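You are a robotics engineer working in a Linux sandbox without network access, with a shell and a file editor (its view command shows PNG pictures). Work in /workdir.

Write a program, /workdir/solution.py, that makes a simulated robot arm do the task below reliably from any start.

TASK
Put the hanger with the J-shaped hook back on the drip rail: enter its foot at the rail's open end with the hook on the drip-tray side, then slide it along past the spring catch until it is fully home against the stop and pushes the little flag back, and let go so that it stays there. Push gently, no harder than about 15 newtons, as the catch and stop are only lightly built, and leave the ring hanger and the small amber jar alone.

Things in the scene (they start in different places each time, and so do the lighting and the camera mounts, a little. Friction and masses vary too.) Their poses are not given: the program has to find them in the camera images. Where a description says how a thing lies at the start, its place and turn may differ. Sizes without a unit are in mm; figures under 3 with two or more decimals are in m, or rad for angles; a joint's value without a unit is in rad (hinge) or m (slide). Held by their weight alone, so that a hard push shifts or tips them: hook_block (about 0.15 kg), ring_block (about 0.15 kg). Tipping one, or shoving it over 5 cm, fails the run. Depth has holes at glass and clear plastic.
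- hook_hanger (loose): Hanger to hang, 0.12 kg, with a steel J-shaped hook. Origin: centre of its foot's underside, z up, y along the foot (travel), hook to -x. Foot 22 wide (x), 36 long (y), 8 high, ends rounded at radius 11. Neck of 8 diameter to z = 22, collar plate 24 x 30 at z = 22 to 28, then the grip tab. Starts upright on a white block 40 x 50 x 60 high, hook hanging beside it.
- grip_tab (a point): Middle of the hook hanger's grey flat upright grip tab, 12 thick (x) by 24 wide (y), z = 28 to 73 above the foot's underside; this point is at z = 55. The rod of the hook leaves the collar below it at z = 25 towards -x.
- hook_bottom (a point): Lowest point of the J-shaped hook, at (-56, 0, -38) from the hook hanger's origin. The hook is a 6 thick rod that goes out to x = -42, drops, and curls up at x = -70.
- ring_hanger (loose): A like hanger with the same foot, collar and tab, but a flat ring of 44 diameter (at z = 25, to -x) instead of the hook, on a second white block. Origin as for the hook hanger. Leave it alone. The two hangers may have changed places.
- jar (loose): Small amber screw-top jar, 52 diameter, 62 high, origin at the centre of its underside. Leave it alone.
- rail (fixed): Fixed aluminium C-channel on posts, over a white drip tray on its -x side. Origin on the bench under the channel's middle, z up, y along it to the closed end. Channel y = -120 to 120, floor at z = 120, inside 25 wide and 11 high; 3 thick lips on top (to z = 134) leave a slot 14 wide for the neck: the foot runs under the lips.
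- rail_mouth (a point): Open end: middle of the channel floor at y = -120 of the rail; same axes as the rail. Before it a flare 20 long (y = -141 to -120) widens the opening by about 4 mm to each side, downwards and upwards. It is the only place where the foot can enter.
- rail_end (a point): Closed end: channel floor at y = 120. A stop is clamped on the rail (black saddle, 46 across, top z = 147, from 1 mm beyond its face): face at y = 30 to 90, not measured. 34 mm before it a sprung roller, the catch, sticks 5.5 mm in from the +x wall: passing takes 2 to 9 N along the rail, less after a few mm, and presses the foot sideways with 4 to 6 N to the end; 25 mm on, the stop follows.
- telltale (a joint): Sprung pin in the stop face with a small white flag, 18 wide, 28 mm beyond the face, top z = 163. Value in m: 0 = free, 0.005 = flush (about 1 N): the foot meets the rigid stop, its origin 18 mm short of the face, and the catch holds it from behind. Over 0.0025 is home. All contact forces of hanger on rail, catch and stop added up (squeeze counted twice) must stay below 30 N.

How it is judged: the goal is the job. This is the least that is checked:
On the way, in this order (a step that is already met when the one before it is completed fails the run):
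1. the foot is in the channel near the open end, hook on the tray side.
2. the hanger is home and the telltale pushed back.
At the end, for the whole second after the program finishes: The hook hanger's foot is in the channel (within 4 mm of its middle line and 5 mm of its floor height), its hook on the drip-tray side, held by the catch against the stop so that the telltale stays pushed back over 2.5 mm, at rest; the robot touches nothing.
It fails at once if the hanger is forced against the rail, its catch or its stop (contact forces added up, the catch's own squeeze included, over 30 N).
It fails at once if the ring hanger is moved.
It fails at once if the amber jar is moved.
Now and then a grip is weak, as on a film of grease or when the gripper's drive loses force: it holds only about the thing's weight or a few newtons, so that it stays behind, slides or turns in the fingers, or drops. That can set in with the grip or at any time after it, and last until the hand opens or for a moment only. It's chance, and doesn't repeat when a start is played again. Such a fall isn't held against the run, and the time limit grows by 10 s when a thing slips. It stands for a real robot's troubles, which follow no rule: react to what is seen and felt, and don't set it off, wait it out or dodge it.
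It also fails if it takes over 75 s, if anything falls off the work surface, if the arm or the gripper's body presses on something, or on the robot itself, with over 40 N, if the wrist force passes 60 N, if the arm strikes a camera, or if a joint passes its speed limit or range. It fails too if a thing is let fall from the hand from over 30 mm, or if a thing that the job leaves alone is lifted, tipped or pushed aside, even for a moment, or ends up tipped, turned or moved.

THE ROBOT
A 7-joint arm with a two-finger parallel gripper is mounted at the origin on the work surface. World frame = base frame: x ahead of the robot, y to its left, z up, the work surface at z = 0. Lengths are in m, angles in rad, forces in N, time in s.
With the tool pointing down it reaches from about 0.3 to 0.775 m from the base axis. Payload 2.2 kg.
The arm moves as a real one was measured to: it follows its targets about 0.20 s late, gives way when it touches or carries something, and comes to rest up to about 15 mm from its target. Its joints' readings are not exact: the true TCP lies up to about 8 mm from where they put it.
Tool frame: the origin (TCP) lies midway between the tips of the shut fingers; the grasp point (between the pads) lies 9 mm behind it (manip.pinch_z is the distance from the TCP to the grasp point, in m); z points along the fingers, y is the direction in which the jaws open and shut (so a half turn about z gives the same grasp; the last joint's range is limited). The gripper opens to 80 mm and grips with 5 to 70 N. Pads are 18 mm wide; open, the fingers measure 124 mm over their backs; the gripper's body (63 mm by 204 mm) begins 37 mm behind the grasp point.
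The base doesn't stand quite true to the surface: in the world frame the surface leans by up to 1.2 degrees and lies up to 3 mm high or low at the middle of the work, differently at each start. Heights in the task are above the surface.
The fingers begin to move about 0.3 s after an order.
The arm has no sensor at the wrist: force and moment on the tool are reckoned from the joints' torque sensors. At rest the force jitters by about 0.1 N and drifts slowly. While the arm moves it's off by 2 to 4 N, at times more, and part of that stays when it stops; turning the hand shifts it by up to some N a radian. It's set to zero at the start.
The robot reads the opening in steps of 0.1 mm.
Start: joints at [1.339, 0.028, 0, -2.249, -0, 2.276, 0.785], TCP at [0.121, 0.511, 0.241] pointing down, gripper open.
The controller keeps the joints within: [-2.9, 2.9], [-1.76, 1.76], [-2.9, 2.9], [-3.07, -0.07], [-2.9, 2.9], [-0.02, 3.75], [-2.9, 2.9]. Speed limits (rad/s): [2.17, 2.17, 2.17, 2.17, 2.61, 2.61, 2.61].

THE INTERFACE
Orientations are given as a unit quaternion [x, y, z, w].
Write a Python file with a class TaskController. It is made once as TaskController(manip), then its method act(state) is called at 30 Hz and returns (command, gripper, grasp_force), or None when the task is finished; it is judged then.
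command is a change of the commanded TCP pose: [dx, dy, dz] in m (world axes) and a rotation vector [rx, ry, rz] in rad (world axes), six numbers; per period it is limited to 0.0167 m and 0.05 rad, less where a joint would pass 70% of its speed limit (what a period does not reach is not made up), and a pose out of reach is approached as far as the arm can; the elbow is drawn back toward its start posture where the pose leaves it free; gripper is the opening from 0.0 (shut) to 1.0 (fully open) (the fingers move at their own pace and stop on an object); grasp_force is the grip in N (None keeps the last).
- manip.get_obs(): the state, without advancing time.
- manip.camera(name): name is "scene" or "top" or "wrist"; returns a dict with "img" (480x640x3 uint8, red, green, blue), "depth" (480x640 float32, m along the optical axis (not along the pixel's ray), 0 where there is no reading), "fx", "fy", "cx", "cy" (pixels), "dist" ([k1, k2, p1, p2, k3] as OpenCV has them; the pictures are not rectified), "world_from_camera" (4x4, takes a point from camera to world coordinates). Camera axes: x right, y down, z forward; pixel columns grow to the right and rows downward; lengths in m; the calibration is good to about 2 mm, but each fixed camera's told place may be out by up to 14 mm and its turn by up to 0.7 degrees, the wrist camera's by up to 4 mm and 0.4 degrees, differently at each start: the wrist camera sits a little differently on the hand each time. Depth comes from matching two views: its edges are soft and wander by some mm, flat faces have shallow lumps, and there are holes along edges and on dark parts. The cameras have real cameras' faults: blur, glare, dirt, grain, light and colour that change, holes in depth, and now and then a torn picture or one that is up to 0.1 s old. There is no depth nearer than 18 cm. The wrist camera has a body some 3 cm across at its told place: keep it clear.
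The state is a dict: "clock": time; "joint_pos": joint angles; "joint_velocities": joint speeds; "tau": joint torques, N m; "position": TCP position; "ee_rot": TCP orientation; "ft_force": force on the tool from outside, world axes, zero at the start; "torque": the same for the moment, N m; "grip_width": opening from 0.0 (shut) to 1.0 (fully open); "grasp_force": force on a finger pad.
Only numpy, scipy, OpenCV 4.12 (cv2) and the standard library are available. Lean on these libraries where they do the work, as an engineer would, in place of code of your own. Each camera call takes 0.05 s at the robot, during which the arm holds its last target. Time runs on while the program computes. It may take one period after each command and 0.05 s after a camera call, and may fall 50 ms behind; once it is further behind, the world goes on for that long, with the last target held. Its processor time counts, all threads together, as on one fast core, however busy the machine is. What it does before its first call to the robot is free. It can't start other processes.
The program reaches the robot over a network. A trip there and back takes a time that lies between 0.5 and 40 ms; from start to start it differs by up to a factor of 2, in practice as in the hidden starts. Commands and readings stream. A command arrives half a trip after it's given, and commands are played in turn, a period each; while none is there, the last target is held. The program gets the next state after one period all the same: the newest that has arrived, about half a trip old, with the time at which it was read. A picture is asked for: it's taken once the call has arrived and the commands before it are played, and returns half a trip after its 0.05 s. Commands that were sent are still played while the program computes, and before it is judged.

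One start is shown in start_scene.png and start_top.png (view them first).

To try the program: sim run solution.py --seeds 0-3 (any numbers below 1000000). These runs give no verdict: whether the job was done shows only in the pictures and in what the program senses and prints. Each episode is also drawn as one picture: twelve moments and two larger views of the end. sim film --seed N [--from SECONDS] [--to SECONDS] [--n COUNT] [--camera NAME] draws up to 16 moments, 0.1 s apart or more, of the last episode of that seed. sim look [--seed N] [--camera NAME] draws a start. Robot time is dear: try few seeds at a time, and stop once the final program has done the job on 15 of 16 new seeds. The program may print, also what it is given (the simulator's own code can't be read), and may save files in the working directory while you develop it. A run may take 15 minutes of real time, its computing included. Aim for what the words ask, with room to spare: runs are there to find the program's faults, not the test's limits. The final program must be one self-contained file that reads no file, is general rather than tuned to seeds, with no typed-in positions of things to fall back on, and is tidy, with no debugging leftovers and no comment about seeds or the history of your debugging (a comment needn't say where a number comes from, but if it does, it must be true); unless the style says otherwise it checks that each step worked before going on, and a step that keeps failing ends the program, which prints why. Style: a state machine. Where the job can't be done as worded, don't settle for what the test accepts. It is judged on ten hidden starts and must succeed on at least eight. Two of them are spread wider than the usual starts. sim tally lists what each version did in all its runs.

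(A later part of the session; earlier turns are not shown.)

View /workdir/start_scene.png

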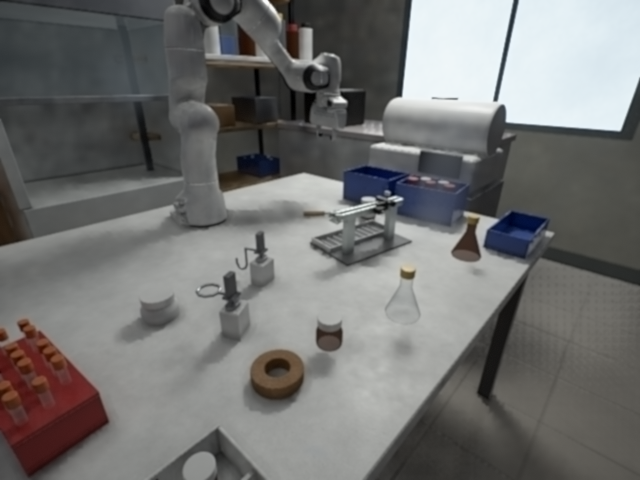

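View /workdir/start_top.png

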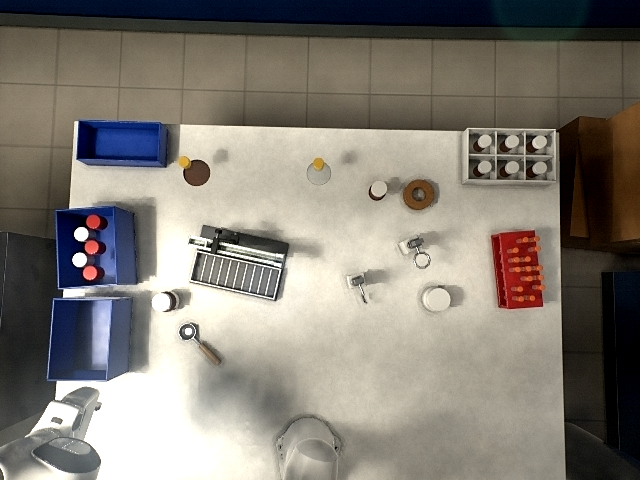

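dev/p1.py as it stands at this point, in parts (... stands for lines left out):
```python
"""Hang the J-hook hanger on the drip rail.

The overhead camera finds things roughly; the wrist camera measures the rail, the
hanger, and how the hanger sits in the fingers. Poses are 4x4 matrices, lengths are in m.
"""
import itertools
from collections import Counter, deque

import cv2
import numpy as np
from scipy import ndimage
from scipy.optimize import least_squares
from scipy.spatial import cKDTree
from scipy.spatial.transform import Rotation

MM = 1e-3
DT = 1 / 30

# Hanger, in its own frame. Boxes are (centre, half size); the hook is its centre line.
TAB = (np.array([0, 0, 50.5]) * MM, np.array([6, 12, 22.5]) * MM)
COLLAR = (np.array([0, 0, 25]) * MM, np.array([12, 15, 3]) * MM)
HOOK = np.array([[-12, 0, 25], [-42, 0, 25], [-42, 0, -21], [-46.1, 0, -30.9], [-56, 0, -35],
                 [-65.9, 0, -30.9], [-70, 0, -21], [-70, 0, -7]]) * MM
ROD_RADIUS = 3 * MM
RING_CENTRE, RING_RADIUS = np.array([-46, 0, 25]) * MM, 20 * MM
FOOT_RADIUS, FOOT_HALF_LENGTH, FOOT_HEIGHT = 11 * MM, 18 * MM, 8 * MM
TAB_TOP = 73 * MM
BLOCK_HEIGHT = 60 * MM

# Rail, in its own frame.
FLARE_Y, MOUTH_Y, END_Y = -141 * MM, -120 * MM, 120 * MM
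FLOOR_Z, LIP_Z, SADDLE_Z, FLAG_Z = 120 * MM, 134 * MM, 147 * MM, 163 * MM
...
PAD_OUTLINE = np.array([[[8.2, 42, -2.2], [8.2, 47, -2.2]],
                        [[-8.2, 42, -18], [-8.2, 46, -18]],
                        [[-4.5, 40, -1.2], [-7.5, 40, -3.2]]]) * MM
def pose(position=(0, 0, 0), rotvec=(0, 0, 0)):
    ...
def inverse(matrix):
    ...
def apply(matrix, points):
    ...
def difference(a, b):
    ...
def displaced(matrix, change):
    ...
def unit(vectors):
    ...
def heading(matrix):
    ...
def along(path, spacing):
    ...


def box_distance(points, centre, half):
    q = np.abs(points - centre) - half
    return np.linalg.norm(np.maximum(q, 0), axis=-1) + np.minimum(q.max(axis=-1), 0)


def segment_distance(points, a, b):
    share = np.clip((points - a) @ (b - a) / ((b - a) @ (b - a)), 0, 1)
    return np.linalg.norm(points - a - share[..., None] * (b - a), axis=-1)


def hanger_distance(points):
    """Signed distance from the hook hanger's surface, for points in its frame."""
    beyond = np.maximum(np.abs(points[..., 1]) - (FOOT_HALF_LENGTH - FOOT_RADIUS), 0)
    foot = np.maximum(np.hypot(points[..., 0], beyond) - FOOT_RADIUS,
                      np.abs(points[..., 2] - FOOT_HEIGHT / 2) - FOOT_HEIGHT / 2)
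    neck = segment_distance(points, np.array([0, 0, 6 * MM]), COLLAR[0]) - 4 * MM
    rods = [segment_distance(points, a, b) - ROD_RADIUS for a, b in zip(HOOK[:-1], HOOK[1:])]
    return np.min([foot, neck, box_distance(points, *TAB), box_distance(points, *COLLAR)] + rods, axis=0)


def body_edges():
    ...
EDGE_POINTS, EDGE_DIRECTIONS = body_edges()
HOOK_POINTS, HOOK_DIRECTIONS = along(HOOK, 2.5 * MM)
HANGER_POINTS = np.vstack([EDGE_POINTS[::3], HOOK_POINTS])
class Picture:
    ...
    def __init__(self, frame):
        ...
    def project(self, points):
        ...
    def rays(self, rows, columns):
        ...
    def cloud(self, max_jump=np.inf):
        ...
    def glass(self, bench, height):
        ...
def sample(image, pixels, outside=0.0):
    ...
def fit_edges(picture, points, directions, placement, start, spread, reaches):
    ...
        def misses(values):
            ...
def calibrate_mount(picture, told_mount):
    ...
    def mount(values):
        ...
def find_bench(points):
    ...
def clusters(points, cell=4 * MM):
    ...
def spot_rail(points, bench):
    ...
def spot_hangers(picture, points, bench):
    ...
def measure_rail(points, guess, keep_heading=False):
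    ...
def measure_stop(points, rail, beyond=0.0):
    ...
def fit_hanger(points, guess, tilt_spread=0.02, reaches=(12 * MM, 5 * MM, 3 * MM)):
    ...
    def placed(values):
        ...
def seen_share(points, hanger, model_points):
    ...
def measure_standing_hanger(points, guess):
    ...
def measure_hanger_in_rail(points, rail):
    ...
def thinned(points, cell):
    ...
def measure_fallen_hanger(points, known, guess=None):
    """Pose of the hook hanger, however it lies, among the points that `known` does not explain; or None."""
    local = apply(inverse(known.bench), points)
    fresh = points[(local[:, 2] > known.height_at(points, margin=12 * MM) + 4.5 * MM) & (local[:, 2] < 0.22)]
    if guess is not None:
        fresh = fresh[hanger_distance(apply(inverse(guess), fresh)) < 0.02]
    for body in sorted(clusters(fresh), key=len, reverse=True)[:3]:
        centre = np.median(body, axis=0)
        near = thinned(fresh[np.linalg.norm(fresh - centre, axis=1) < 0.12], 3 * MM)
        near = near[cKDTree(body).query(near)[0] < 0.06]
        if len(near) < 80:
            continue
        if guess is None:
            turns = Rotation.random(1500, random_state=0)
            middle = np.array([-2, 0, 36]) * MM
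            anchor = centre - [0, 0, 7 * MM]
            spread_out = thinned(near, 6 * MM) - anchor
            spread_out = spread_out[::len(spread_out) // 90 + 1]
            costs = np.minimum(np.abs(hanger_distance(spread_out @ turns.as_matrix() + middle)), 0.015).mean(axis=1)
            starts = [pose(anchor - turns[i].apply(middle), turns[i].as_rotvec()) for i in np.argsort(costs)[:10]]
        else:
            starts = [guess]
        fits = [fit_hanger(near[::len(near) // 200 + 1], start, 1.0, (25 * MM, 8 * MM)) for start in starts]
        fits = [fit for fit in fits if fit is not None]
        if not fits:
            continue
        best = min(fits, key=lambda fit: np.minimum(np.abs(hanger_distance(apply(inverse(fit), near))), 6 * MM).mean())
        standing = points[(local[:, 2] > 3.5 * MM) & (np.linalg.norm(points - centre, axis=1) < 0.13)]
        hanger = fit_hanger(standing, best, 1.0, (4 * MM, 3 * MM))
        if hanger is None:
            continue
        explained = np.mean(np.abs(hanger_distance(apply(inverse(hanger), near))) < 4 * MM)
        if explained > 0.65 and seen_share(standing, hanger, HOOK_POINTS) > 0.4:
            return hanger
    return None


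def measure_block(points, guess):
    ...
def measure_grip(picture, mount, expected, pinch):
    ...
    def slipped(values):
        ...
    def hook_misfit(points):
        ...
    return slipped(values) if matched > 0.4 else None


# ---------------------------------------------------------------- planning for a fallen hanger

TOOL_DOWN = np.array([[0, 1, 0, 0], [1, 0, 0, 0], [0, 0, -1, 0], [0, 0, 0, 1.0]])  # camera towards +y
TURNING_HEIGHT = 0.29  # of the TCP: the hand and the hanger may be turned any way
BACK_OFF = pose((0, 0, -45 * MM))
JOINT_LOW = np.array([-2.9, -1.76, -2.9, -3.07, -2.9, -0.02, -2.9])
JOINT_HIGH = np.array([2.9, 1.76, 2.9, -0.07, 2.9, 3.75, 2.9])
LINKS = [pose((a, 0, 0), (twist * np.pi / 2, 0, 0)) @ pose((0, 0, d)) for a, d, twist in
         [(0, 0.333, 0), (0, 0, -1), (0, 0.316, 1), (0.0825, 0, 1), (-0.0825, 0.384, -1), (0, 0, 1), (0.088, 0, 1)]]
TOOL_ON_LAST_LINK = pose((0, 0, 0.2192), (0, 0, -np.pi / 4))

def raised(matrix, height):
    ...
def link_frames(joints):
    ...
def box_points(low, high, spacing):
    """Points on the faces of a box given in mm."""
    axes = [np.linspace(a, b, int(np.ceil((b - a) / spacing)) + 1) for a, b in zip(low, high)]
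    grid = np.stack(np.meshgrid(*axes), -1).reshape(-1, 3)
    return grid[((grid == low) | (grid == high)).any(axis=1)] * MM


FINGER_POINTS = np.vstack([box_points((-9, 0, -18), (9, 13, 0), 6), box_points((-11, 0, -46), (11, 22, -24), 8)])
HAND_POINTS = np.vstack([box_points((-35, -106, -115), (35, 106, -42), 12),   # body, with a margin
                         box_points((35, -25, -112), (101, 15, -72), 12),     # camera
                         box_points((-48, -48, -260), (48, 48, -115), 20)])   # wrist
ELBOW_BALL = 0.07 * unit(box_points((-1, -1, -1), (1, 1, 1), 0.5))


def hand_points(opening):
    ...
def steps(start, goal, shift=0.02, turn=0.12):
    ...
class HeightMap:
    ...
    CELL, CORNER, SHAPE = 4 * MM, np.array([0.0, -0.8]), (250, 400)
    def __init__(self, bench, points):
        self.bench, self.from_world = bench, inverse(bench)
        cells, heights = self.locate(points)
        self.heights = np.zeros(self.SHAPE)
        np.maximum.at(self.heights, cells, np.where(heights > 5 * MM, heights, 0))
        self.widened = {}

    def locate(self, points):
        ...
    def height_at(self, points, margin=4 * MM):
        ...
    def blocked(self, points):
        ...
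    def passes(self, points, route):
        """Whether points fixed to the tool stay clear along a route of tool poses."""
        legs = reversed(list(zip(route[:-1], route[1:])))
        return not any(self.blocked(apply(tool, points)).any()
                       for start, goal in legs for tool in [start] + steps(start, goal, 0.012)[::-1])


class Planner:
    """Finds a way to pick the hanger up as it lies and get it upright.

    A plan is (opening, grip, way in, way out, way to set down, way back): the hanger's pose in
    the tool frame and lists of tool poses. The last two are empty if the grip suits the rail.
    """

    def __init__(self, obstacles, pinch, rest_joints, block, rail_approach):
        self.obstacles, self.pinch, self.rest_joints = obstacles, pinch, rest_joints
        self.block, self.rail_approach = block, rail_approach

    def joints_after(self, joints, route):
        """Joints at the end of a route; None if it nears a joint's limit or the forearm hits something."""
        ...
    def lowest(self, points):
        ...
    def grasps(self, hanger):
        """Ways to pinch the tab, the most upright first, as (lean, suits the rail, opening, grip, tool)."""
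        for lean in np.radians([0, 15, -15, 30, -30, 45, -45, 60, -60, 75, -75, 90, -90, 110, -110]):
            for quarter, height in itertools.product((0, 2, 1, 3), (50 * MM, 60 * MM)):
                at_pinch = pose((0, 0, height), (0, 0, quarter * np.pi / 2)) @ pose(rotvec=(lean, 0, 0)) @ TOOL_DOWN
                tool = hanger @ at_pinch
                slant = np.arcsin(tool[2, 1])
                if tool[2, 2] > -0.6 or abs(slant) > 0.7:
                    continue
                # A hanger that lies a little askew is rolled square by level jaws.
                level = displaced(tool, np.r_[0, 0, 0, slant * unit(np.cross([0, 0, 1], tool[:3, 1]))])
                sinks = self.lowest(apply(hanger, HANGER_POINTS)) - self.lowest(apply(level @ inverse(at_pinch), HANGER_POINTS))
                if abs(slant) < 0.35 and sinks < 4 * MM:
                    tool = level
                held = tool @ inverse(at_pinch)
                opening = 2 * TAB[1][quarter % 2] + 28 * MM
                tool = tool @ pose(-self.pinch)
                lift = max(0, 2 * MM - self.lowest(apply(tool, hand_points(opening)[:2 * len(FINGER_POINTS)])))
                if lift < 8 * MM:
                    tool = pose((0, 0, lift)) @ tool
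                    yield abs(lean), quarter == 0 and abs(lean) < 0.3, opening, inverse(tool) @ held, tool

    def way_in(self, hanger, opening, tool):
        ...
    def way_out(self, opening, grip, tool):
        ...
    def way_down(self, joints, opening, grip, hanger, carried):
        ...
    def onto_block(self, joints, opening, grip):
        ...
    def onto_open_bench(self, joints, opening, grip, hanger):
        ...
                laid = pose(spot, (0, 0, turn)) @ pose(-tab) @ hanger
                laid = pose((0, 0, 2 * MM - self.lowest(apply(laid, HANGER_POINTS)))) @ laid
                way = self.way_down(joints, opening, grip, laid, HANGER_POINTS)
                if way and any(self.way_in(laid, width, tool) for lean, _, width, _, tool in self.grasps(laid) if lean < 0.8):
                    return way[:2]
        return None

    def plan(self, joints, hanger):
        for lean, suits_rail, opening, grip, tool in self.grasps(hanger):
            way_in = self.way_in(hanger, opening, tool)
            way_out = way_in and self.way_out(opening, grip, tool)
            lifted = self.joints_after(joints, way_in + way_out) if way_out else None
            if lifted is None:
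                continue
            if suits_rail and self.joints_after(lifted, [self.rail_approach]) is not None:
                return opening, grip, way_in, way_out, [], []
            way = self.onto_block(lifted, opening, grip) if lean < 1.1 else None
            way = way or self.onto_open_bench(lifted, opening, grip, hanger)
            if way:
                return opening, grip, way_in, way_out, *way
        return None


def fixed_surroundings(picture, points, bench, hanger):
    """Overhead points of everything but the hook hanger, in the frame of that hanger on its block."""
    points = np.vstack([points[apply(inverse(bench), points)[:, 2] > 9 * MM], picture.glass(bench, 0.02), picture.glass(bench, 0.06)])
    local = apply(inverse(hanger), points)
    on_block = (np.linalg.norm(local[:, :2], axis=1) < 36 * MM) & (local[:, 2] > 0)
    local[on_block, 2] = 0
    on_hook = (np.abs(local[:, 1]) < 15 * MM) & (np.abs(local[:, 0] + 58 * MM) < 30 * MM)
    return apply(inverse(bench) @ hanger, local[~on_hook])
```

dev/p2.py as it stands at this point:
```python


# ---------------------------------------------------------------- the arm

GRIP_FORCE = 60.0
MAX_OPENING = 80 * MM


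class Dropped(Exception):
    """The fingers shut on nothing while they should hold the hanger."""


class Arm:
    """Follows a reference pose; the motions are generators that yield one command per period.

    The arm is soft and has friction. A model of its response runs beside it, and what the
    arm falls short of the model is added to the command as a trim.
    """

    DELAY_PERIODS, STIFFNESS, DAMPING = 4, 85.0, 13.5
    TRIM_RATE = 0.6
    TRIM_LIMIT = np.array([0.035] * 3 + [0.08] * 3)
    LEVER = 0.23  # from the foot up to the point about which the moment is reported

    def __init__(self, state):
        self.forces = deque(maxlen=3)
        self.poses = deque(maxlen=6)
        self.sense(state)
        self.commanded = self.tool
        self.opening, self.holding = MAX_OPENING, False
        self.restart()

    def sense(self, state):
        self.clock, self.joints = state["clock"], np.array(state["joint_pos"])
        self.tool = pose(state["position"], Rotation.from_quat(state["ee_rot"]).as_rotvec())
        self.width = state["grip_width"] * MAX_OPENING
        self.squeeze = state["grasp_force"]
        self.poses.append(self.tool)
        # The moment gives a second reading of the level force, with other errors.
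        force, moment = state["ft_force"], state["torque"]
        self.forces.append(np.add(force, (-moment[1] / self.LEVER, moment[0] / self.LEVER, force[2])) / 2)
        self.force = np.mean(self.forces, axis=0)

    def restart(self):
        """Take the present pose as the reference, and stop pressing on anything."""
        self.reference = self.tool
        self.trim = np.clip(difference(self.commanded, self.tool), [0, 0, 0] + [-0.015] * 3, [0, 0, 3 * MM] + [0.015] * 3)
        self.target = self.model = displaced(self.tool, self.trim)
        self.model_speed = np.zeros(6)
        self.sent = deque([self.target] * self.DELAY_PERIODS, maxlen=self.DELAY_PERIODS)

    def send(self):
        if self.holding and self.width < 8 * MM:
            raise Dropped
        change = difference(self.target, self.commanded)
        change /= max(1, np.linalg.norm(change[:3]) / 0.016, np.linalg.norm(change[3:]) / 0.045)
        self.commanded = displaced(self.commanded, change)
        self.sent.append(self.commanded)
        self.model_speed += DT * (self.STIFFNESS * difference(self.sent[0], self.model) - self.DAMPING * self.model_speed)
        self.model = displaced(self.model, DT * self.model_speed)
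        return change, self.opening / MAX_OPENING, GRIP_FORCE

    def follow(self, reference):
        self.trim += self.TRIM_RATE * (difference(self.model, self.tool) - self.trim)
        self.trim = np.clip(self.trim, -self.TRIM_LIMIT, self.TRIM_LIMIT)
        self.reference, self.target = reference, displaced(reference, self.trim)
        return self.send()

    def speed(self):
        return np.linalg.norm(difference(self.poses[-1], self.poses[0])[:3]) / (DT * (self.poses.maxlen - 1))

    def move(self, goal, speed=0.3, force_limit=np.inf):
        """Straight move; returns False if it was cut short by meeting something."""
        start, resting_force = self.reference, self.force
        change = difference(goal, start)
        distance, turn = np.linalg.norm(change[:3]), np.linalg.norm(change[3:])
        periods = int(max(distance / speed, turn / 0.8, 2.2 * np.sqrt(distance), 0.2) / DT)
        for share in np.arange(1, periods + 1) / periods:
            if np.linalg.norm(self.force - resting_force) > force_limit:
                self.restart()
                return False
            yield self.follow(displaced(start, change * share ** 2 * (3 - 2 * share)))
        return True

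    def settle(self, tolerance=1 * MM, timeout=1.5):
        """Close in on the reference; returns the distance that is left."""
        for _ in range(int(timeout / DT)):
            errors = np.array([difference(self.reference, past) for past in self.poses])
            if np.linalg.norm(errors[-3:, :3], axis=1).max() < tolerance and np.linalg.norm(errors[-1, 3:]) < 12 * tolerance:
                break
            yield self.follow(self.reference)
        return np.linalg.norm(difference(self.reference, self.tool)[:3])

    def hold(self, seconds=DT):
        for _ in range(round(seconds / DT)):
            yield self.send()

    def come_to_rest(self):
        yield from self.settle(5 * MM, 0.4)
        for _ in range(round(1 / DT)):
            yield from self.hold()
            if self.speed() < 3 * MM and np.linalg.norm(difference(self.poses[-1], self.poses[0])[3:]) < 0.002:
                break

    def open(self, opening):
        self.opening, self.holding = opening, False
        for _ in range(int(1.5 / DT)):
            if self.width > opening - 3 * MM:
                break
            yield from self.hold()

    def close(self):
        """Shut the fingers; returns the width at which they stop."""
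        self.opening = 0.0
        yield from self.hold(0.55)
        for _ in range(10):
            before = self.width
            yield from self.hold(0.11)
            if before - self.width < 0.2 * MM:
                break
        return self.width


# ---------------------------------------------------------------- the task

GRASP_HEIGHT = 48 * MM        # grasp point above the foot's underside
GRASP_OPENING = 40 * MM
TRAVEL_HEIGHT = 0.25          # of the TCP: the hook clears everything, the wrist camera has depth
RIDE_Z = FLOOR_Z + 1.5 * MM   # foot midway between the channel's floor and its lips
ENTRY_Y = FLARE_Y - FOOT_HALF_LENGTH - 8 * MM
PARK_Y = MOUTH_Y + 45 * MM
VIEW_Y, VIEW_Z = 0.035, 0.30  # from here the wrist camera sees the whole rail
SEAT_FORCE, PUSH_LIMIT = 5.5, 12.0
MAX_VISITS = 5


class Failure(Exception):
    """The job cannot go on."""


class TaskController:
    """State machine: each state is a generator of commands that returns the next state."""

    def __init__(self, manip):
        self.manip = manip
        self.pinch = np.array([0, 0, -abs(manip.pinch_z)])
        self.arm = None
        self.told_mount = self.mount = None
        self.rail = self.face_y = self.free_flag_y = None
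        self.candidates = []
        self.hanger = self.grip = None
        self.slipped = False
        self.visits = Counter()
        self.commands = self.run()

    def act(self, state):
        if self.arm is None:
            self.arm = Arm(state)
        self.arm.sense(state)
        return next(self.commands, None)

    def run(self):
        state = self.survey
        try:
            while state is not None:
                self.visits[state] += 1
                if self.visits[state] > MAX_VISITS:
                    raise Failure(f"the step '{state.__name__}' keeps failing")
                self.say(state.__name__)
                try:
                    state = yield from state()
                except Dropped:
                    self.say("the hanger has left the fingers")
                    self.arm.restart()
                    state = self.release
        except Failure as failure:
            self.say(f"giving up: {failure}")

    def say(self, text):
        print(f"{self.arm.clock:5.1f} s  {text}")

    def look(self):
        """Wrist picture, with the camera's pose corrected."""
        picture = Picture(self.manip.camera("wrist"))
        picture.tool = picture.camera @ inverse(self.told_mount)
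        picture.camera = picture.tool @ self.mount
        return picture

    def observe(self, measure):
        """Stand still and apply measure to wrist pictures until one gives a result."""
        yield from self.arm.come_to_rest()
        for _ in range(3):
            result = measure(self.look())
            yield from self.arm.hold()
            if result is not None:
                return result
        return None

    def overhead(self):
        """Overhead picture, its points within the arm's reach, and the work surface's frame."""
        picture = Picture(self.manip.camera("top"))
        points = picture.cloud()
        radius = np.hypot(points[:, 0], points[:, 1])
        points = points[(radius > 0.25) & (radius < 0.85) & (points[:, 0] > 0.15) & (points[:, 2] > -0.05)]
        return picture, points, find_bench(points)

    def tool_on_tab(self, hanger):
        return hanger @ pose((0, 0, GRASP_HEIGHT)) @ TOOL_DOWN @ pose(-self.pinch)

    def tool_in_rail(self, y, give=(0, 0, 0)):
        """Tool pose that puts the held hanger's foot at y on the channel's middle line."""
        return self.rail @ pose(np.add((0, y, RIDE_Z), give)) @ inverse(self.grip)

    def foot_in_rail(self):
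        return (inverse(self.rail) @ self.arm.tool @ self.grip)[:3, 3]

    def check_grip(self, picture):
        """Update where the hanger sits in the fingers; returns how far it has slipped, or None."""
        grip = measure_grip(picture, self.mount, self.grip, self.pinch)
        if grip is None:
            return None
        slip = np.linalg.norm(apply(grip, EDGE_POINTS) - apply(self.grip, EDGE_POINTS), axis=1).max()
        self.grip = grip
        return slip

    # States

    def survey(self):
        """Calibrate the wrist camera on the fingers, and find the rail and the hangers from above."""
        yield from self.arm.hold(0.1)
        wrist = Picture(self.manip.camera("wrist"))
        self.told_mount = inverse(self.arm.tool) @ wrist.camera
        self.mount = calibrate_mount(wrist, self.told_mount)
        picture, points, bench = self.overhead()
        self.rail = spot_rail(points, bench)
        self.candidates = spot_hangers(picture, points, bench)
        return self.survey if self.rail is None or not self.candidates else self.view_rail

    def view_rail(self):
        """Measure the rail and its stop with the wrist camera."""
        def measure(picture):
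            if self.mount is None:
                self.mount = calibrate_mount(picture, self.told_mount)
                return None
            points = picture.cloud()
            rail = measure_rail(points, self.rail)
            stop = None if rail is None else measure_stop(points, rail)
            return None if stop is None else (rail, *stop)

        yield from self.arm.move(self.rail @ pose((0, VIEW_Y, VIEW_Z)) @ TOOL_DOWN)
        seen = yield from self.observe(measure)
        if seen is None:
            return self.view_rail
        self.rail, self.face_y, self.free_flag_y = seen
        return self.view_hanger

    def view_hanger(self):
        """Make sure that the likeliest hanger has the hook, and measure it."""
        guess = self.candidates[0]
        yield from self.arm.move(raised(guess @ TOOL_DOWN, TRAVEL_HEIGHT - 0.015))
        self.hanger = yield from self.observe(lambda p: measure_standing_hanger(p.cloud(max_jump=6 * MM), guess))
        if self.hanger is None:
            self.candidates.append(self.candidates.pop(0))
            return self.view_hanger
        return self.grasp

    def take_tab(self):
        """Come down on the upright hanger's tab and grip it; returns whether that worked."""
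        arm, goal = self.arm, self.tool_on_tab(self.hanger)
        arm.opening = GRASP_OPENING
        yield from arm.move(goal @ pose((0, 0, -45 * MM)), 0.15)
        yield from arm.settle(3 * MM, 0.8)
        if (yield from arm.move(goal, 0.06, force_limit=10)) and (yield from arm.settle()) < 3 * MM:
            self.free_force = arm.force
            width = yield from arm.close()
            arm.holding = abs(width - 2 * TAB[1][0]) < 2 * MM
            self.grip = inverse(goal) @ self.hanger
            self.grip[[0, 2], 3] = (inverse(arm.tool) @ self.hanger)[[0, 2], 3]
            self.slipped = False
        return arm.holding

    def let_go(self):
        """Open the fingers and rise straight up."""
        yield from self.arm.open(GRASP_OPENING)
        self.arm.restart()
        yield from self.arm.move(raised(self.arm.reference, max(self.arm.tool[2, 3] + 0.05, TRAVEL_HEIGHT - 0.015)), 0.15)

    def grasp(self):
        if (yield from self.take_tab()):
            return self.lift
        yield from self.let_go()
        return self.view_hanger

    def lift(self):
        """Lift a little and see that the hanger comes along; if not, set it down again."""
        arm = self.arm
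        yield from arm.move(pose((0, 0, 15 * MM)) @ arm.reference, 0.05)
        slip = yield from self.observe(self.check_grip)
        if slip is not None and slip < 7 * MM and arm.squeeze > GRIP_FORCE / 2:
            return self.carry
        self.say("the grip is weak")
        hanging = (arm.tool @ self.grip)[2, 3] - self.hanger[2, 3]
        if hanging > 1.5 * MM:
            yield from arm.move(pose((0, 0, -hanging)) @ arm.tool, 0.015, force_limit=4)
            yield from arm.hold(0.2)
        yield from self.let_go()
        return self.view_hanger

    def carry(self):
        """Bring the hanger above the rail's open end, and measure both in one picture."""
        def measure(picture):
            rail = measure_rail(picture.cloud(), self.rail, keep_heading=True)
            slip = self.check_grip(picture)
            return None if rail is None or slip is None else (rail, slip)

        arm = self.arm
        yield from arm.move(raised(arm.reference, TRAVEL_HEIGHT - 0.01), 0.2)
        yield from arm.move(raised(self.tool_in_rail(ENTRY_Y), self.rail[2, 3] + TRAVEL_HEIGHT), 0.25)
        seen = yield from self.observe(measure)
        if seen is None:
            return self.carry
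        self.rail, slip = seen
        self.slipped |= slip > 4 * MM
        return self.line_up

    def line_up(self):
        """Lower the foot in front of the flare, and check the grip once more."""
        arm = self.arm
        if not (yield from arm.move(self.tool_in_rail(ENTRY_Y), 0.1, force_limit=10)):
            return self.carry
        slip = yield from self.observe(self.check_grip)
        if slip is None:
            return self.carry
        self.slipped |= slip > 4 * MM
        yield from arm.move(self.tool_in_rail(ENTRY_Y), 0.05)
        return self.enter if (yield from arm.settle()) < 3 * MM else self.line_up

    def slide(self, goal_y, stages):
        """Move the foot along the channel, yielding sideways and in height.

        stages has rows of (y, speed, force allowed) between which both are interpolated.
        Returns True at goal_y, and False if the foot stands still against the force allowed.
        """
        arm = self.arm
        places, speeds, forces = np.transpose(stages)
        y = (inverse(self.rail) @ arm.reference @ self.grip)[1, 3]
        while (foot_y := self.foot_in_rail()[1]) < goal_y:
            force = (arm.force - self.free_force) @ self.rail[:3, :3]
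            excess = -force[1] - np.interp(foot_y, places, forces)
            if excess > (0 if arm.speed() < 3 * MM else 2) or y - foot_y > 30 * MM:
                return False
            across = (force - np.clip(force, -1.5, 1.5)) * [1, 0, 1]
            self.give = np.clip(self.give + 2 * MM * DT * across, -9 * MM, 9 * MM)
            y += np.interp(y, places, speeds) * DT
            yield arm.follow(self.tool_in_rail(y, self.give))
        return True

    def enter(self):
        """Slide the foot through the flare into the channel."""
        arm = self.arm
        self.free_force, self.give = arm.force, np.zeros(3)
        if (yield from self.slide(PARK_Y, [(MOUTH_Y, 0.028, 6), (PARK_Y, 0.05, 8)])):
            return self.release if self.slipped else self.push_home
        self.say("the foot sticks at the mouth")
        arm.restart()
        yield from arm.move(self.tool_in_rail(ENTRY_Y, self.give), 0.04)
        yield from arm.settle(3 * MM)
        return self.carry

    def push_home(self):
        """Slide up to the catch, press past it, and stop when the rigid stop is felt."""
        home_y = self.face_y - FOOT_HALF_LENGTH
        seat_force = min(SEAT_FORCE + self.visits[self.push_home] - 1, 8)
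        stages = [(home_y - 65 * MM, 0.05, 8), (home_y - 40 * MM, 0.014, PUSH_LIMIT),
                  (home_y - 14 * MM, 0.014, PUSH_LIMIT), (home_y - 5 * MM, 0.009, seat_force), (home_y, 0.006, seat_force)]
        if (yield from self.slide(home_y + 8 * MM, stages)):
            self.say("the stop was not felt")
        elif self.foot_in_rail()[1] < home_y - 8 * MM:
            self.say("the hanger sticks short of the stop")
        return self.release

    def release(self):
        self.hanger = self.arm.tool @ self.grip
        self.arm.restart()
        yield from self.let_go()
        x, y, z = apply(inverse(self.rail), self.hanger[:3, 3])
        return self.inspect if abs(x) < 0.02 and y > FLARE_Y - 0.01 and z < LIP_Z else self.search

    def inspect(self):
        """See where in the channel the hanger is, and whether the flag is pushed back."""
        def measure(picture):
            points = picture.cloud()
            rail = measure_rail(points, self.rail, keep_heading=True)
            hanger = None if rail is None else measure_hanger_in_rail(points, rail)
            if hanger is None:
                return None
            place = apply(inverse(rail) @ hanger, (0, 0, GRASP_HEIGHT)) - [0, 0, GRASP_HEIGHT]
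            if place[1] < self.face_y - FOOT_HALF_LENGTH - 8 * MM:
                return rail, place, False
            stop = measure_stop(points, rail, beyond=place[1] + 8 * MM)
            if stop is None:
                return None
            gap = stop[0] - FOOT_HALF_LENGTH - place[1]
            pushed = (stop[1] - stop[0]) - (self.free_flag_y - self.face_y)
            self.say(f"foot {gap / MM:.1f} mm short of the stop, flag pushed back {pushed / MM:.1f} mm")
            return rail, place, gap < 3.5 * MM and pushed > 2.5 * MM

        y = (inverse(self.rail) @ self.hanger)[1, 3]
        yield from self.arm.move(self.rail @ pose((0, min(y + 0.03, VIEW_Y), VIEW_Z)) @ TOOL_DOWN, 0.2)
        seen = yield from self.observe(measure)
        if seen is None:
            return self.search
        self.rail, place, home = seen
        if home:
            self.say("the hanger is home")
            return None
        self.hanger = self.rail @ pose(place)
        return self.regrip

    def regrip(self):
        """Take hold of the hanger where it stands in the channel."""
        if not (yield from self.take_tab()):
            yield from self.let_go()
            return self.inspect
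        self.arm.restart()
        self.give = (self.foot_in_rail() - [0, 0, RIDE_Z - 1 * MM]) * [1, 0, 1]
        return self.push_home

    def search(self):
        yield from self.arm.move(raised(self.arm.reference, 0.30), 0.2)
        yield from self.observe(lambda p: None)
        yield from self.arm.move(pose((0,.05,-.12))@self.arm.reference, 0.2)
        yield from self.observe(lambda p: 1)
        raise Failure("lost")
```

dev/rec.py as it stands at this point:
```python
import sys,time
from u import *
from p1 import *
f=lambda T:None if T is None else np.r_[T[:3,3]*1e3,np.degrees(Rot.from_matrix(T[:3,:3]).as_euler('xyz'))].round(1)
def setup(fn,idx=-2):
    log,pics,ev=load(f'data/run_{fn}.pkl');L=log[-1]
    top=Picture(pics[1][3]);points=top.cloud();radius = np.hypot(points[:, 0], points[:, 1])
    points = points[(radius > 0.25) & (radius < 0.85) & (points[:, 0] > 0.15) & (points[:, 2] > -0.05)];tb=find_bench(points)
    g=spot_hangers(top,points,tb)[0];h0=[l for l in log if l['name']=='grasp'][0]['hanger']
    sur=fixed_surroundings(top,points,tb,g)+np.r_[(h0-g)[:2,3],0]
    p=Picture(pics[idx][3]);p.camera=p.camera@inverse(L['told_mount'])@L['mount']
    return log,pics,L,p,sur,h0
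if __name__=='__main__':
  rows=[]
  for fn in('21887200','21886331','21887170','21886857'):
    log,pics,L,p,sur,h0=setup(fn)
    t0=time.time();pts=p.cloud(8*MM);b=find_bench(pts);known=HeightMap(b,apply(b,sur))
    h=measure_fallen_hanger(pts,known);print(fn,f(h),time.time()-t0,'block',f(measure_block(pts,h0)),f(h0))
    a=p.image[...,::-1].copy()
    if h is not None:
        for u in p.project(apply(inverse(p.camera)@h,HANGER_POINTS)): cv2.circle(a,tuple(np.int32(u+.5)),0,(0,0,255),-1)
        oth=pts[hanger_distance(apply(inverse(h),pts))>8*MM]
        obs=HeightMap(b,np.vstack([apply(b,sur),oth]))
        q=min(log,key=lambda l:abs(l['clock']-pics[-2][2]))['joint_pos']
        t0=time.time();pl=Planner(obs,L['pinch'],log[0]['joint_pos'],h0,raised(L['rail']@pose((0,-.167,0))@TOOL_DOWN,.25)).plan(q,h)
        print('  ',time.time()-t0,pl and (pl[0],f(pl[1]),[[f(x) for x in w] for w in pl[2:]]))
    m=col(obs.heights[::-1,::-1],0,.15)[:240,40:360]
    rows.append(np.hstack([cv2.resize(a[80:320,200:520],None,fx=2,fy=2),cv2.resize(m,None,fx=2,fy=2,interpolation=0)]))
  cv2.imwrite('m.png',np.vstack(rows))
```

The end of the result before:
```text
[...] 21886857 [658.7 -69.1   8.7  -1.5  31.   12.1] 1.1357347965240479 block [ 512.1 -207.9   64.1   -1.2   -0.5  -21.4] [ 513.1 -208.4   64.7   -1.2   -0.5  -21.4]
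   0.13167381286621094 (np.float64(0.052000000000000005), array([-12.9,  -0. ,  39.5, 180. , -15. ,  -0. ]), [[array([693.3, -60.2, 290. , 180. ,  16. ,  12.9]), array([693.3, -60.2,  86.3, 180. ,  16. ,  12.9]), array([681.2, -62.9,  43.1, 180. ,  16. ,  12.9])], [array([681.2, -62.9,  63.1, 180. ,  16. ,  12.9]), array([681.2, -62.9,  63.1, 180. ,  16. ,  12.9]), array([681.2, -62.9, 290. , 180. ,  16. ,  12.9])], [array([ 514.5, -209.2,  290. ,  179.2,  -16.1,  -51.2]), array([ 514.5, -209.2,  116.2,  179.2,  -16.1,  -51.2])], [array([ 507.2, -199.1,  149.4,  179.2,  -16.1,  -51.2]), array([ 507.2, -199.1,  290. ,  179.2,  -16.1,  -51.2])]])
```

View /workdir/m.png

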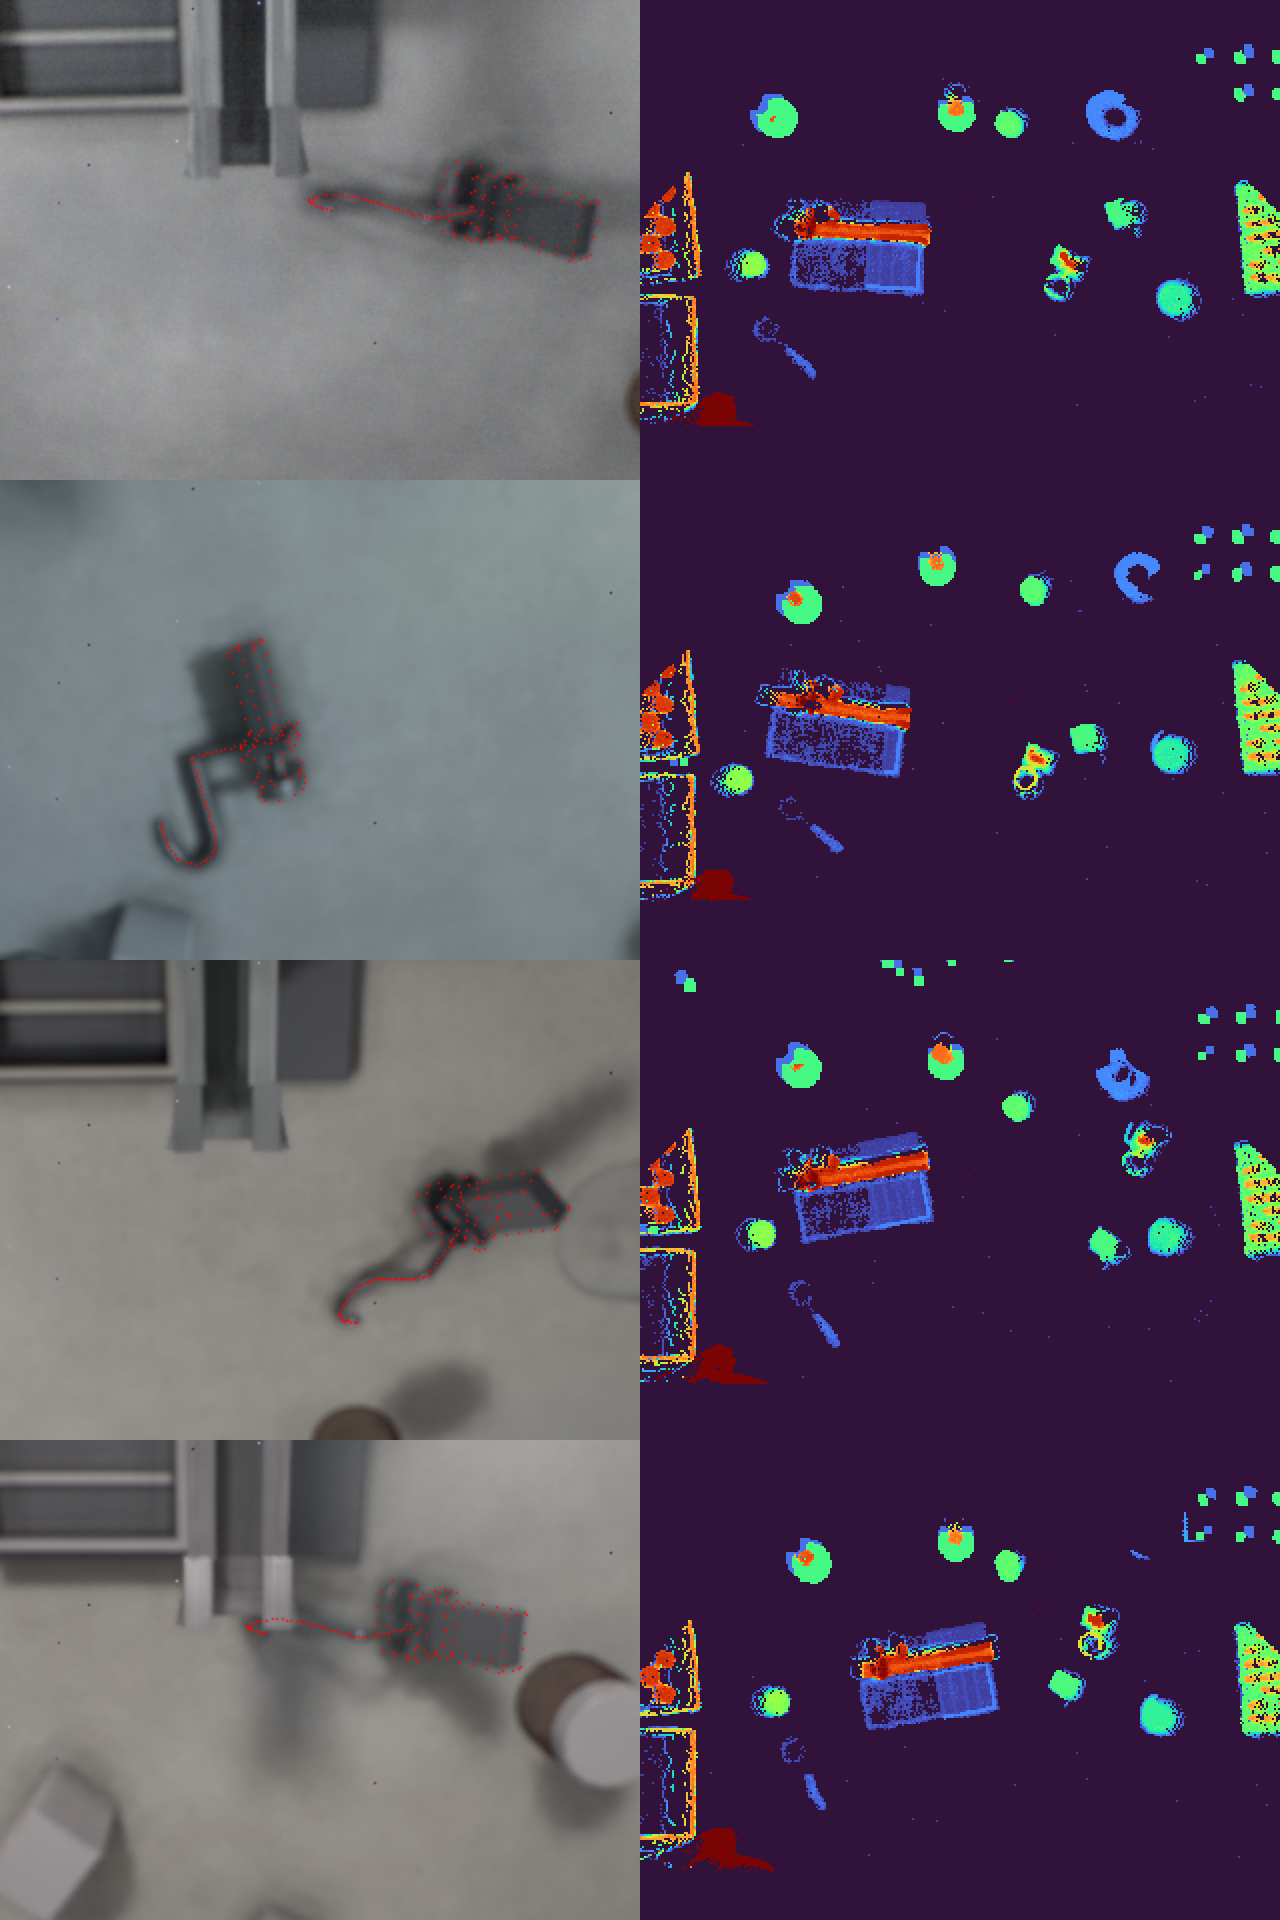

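```bash
cd /workdir; python3 - <<'E'
s=open('dev/p1.py').read()
def rep(a,b,new):
    global s
    i=s.index(a);j=s.index(b,i) if b else len(s);s=s[:i]+new+s[j:]
s=s.replace("""        self.widened = {}
""","""        labels, _ = ndimage.label(self.heights > 0, np.ones((3, 3)))
        self.heights[np.bincount(labels.ravel())[labels] < 4] = 0
        self.widened = {}
""")
s=s.replace("box_points((-35, -106, -115), (35, 106, -42), 12)","box_points((-38, -109, -115), (38, 109, -40), 11)")
s=s.replace("np.argsort(costs)[:10]","np.argsort(costs)[:8]")
s=s.replace("""    rods = [segment_distance(points, a, b) - ROD_RADIUS for a, b in zip(HOOK[:-1], HOOK[1:])]
    return np.min([foot, neck, box_distance(points, *TAB), box_distance(points, *COLLAR)] + rods, axis=0)""","""    hook = path_distance(points, HOOK) - ROD_RADIUS
    return np.min([foot, neck, hook, box_distance(points, *TAB), box_distance(points, *COLLAR)], axis=0)""")
s=s.replace("segment_distance(points, np.array([0, 0, 6 * MM]), COLLAR[0])","path_distance(points, NECK)")
s=s.replace("ROD_RADIUS = 3 * MM","NECK = np.array([[0, 0, 6], [0, 0, 25]]) * MM\nROD_RADIUS = 3 * MM").replace("the hook is its centre line","hook and neck are their centre lines")
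rep("def segment_distance","def hanger_distance",'''def path_distance(points, path):
    """Distance from a polyline."""
    starts, spans = path[:-1], np.diff(path, axis=0)
    lengths2 = np.sum(spans ** 2, axis=1)
    onward = points @ spans.T - np.sum(starts * spans, axis=1)
    share = np.clip(onward / lengths2, 0, 1)
    from_start2 = np.sum(points ** 2, axis=-1, keepdims=True) - 2 * points @ starts.T + np.sum(starts ** 2, axis=1)
    return np.sqrt(np.maximum((from_start2 - share * (2 * onward - share * lengths2)).min(axis=-1), 0))


''')
rep("    def plan(self","def fixed_surr",'''    def plan(self, joints, hanger):
        """The quickest plan there is: straight to the rail, else by the block, else by the open bench."""
        picks = []
        for lean, suits_rail, opening, grip, tool in self.grasps(hanger):
            way_in = self.way_in(hanger, opening, tool)
            way_out = way_in and self.way_out(opening, grip, tool)
            lifted = self.joints_after(joints, way_in + way_out) if way_out else None
            if lifted is None:
                continue
            pick = (opening, grip, way_in, way_out)
            if suits_rail and self.joints_after(lifted, [self.rail_approach]) is not None:
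                return Plan(*pick, None, None)
            if lean < 1.1 and (way := self.onto_block(lifted, opening, grip)):
                return Plan(*pick, *way)
            picks.append((abs(tool[2, 2]), lifted, pick))
        for _, lifted, pick in sorted(picks, key=lambda item: -item[0])[:4]:
            if way := self.onto_open_bench(lifted, *pick[:2], hanger):
                return Plan(*pick, *way)
        return None


''')
rep("class Planner:","    def __init__(self, obstacles",'''# grip is the hanger's pose in the tool frame and the ways are lists of tool poses.
# way_down and way_back are None if the grip will do for the rail.
Plan = namedtuple("Plan", "opening grip way_in way_out way_down way_back")


class Planner:
    """Finds a way to pick the hanger up as it lies and get it upright."""

''')
s=s.replace("Counter, deque","Counter, deque, namedtuple")
s=s.replace('"""Overhead points of everything but the hook hanger, in the frame of that hanger on its block."""','"""Overhead points of all that stands on the bench but the hook hanger, in the bench\'s frame."""')
open('dev/p1.py','w').write(s)

s=open('dev/p2.py').read()
s=s.replace("""        self.candidates = []
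        self.hanger = self.grip = None
""","""        self.overview = self.surroundings = self.rest_joints = None
        self.candidates = []
        self.hanger = self.block = self.grip = self.plan = None
        self.sightings = []
        self.free_force = self.give = None
""")
s=s.replace("""        picture, points, bench = self.overhead()
        self.rail = spot_rail(points, bench)
        self.candidates = spot_hangers(picture, points, bench)
""","""        self.rest_joints = self.arm.joints
        self.overview = picture, points, bench = self.overhead()
        self.rail = spot_rail(points, bench)
        self.candidates = spot_hangers(picture, points, bench)
""")
rep("    def view_hanger","    def take_tab",'''    def view_hanger(self):
        """Make sure that the hanger on the block has the hook, and measure it."""
        guess = self.candidates[0] if self.block is None else self.hanger
        yield from self.arm.move(raised(guess @ TOOL_DOWN, TRAVEL_HEIGHT - 0.015))
        hanger = yield from self.observe(lambda p: measure_standing_hanger(p.cloud(max_jump=6 * MM), guess))
        if hanger is None and self.block is not None:
            return self.search
        if hanger is None:
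            self.candidates.append(self.candidates.pop(0))
            return self.view_hanger
        if self.block is None:
            self.block = hanger
            self.surroundings = fixed_surroundings(*self.overview, guess) + [*(hanger - guess)[:2, 3], 0]
        self.hanger = hanger
        return self.grasp

''')
s=s.replace("raised(arm.reference, TRAVEL_HEIGHT - 0.01)","raised(arm.reference, max(arm.reference[2, 3], TRAVEL_HEIGHT - 0.01))")
s=s.replace("arm.move(goal, 0.06, force_limit=10)","arm.move(goal, 0.045, force_limit=10)")
s=s.replace("yield from self.arm.open(GRASP_OPENING)","yield from self.arm.open(max(GRASP_OPENING, self.arm.width + 20 * MM) if self.arm.holding else self.arm.opening)")
s=s.replace("yield from self.arm.open(max(GRASP_OPENING, self.arm.width + 20 * MM) if self.arm.holding else self.arm.opening)","yield from self.arm.open(max(GRASP_OPENING, self.arm.opening))")
rep("    def search",None,'''    def sight_fallen(self, picture, guess=None):
        """The fallen hanger's pose, or None; what else the picture shows is kept for planning."""
        points = picture.cloud(max_jump=8 * MM)
        bench = find_bench(points)
        if np.linalg.norm((picture.tool - self.block)[:2, 3]) < 0.1 and (block := measure_block(points, self.block)) is not None:
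            self.block = block
        hanger = measure_fallen_hanger(points, HeightMap(bench, apply(bench, self.surroundings)), guess)
        if hanger is not None:
            self.sightings.append(points[apply(inverse(bench), points)[:, 2] > 5 * MM])
            self.bench = bench
        return hanger

    def search(self):
        """Look for the hanger around the place where it was lost."""
        arm = self.arm
        arm.opening, self.sightings = MAX_OPENING, []
        yield from arm.move(raised(arm.reference, VIEW_Z), 0.2)
        if arm.joints[6] > 1.5:
            # Unwind the wrist the long way round.
            bearing = np.arctan2(arm.tool[1, 3], arm.tool[0, 3])
            yield from arm.move(pose(arm.reference[:3, 3], (0, 0, bearing - np.pi / 2)) @ TOOL_DOWN)
        for offset in ((0, 0.02), (0.08, -0.1), (0.08, 0.14), (-0.1, 0.14), (-0.1, -0.12)):
            yield from arm.move(pose((*within_reach(self.hanger[:2, 3] + offset), VIEW_Z)) @ TOOL_DOWN)
            hanger = yield from self.observe(self.sight_fallen, tries=1)
            if hanger is not None:
                self.hanger = hanger
                return self.plan_pick
        raise Failure("the hanger is nowhere to be seen")

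    def plan_pick(self):
        """Measure the fallen hanger from right above it, and work out how to pick it up."""
        arm = self.arm
        tab = apply(self.hanger, TAB[0])
        yield from arm.move(pose((*within_reach(tab[:2]), max(0.23, tab[2] + 0.15))) @ TOOL_DOWN)
        first, hanger = self.hanger, (yield from self.observe(lambda p: self.sight_fallen(p, self.hanger), tries=2))
        self.hanger = first if hanger is None else hanger
        others = [points[hanger_distance(apply(inverse(seen), points)) > 8 * MM]
                  for points, seen in zip(self.sightings, (first, self.hanger))]
        obstacles = HeightMap(self.bench, np.vstack([apply(self.bench, self.surroundings), others[-1]]))
        approach = self.rail @ pose((0, ENTRY_Y, TRAVEL_HEIGHT)) @ TOOL_DOWN
        self.plan = Planner(obstacles, self.pinch, self.rest_joints, self.block, approach).plan(arm.joints, self.hanger)
        if self.plan is None:
            raise Failure("the hand has no clear way to the hanger where it lies")
        return self.pick_up

    def pick_up(self):
        """Pinch the fallen hanger's tab and lift it clear."""
        arm, plan = self.arm, self.plan
        above, before, tool = plan.way_in
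        arm.opening = plan.opening
        yield from arm.move(above)
        yield from arm.move(before, 0.18)
        yield from arm.settle(3 * MM, 0.8)
        yield from arm.move(tool, 0.04, force_limit=8)
        yield from arm.settle(1.5 * MM, 1.0)
        width = yield from arm.close()
        if abs(width + FINGER_ROOM - plan.opening) > 2.5 * MM:
            yield from arm.open(plan.opening)
            yield from arm.move(before, 0.1)
            return self.search
        arm.holding, self.grip, self.slipped = True, plan.grip, plan.way_down is None
        for goal, speed in zip(plan.way_out, (0.06, 0.1, 0.22)):
            yield from arm.move(goal, speed)
        return self.carry if plan.way_down is None else self.set_down

    def set_down(self):
        """Stand the hanger on its block, or lay it in the open, for a better grip."""
        arm, plan = self.arm, self.plan
        above, just_above = plan.way_down
        yield from arm.move(above)
        yield from arm.move(just_above, 0.14)
        yield from arm.settle(2 * MM, 1.0)
        yield from arm.touch_down(20 * MM)
        self.hanger = arm.tool @ self.grip
        yield from arm.open(plan.opening)
        for goal, speed in zip(plan.way_back, (0.08, 0.25)):
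            yield from arm.move(goal, speed)
        return self.view_hanger if self.hanger[2, 2] > 0.95 else self.search
''')
s=s.replace('''        first, hanger = self.hanger, (yield from self.observe(lambda p: self.sight_fallen(p, self.hanger), tries=2))
        self.hanger = first if hanger is None else hanger
        others = [points[hanger_distance(apply(inverse(seen), points)) > 8 * MM]
                  for points, seen in zip(self.sightings, (first, self.hanger))]
        obstacles = HeightMap(self.bench, np.vstack([apply(self.bench, self.surroundings), others[-1]]))
''','''        yield from self.observe(lambda picture: self.sight_fallen(picture, self.hanger), tries=2)
''').replace("Planner(obstacles,","Planner(self.obstacles,")
s=s.replace('''            self.sightings.append(points[apply(inverse(bench), points)[:, 2] > 5 * MM])
            self.bench = bench
''','''            points = points[apply(inverse(bench), points)[:, 2] > 5 * MM]
            others = points[hanger_distance(apply(inverse(hanger), points)) > 8 * MM]
            self.hanger, self.obstacles = hanger, HeightMap(bench, np.vstack([known, others]))
''').replace("""        hanger = measure_fallen_hanger(points, HeightMap(bench, apply(bench, self.surroundings)), guess)""","""        known = apply(bench, self.surroundings)
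        hanger = measure_fallen_hanger(points, HeightMap(bench, known), guess)""")
s=s.replace('''"""The fallen hanger's pose, or None; what else the picture shows is kept for planning."""''','''"""Find the fallen hanger and map what stands around it; returns its pose, or None."""''')
s=s.replace("""            hanger = yield from self.observe(self.sight_fallen, tries=1)
            if hanger is not None:
                self.hanger = hanger
""","""            if (yield from self.observe(self.sight_fallen, tries=1)) is not None:
""").replace("arm.opening, self.sightings = MAX_OPENING, []","arm.opening = MAX_OPENING").replace("        self.sightings = []\n","").replace("self.surroundings = self.rest","self.surroundings = self.obstacles = self.rest")
s=s.replace("def observe(self, measure):","def observe(self, measure, tries=3):").replace("""        for _ in range(3):
            result""","""        for _ in range(tries):
            result""")
s=s.replace('''    def hold(self''','''    def touch_down(self, farthest):
        """Sink slowly until something bears the load, or by the farthest distance."""
        start, free = self.reference, self.force[2]
        for sunk in np.arange(0, farthest, 0.015 * DT):
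            if self.force[2] - free > 3.5:
                break
            yield self.follow(pose((0, 0, -sunk)) @ start)
        self.restart()

    def hold(self''')
s=s.replace("""            yield from arm.move(pose((0, 0, -hanging)) @ arm.tool, 0.015, force_limit=4)
            yield from arm.hold(0.2)
""","""            yield from arm.touch_down(hanging + 3 * MM)
""")
s=s.replace('''class TaskController:''','''def within_reach(place):
    """The nearest place over which the arm can hold the hand pointing down."""
    radius = np.linalg.norm(place)
    return place * np.clip(radius, 0.33, 0.72) / radius


class TaskController:''')
open('dev/p2.py','w').write(s)
s=open('dev/p1.py').read()
s=s.replace("2 * TAB[1][quarter % 2] + 28 * MM","2 * TAB[1][quarter % 2] + FINGER_ROOM").replace("BACK_OFF = ","FINGER_ROOM = 28 * MM  # by which the open fingers are wider than the tab\nBACK_OFF = ")
open('dev/p1.py','w').write(s)
E
sed -i 's/for w in pl\[2:\]/for w in pl[2:] if w/' dev/rec.py; python3 dev/rec.py
```

```text
21887200 [633.6  23.4  13.9  -0.2  30.6  -4.7] 0.9381422996520996 block None [ 571.5 -323.3   66.8   -0.9   -0.1   12.7]
   0.19356560707092285 (np.float64(0.052000000000000005), array([  0. ,   0. ,  41.2, 180. ,   0. , 180. ]), [[array([677.3,  20. , 290. , 180. , -30.6, 175.4]), array([677.3,  20. ,  88.1, 180. , -30.6, 175.4]), array([654.5,  21.8,  49.4, 180. , -30.6, 175.4])], [array([654.5,  21.8,  69.4, 180. , -30.6, 175.4]), array([654.5,  21.8,  69.4, 180. , -30.6, 175.4]), array([654.5,  21.8, 290. , 180. , -30.6, 175.4])], [array([ 571.3, -322.7,  290. ,  179.4,    0.8,   72.7]), array([ 571.3, -322.7,  118. ,  179.4,    0.8,   72.7])], [array([ 571.1, -322. ,  153. ,  179.4,    0.8,   72.7]), array([ 571.1, -322. ,  290. ,  179.4,    0.8,   72.7])]])
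21886331 [523.7 -58.4  22.2 -91.5 -13.8  13. ] 1.436570405960083 block [ 487.7 -250.7   62.9   -0.4   -1.5   20.5] [ 478.  -251.9   60.6   -0.4   -1.5   20.5]
   1.9672467708587646 (np.float64(0.04), array([ 50. ,   0. ,  -8.8,  90. ,   0. , -90. ]), [[array([512.5,  -8.8, 290. , 180. ,  -1.5, -77. ]), array([512.5,  -8.8,  57.2, 180. ,  -1.5, -77. ]), array([512.8,  -9.9,  12.2, 180. ,  -1.5, -77. ])], [array([512.8,  -9.9,  32.2, 180. ,  -1.5, -77. ]), array([512.8,  -9.9,  32.2, 180. ,  -1.5, -77. ]), array([512.8,  -9.9, 290. , 180. ,  -1.5, -77. ])], [array([ 590.3,  -21.5,  290. , -166.2,   -1.4,   -2.3]), array([ 590.3,  -21.5,   28.1, -166.2,   -1.4,   -2.3])], [array([ 588.8,  -32.2,   61.8, -166.2,   -1.4,   -2.3]), array([ 588.8,  -32.2,  290. , -166.2,   -1.4,   -2.3])]])
21887170 [717.1  31.   10.7  -0.3  30.7  55.9] 0.8162438869476318 block [ 434.7 -289.    63.1   -1.    -1.5  -34.4] [ 426.  -293.6   64.6   -1.    -1.5  -34.4]
   0.3595142364501953 (np.float64(0.04), array([  12.9,    0. ,   39.5, -165. ,    0. ,   90. ]), [[array([ 733.3,   72.4,  290. , -148.4,   13.1,  153.9]), array([ 733.3,   72.4,   83.8, -148.4,   13.1,  153.9]), array([ 730.7,   47.4,   46.4, -148.4,   13.1,  153.9])], [array([ 730.7,   47.4,   66.4, -148.4,   13.1,  153.9]), array([ 730.7,   47.4,   66.4, -148.4,   13.1,  153.9]), array([ 730.7,   47.4,  290. , -148.4,   13.1,  153.9])]])
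21886857 [658.7 -69.1   8.7  -1.5  31.   12.1] 0.7650742530822754 block [ 512.1 -207.9   64.1   -1.2   -0.5  -21.4] [ 513.1 -208.4   64.7   -1.2   -0.5  -21.4]
   0.10335183143615723 (np.float64(0.052000000000000005), array([-15.5,   0. ,  49.2, 180. , -15. ,  -0. ]), [[array([698.3, -58.8, 290. , 180. ,  16. ,  12.9]), array([698.3, -58.8,  94.9, 180. ,  16. ,  12.9]), array([686.2, -61.6,  51.6, 180. ,  16. ,  12.9])], [array([686.2, -61.6,  71.6, 180. ,  16. ,  12.9]), array([686.2, -61.6,  71.6, 180. ,  16. ,  12.9]), array([686.2, -61.6, 290. , 180. ,  16. ,  12.9])], [array([ 514.5, -209. ,  290. ,  179.2,  -16.1,  -51.2]), array([ 514.5, -209. ,  126.2,  179.2,  -16.1,  -51.2])], [array([ 507.2, -198.9,  159.4,  179.2,  -16.1,  -51.2]), array([ 507.2, -198.9,  290. ,  179.2,  -16.1,  -51.2])]])
```

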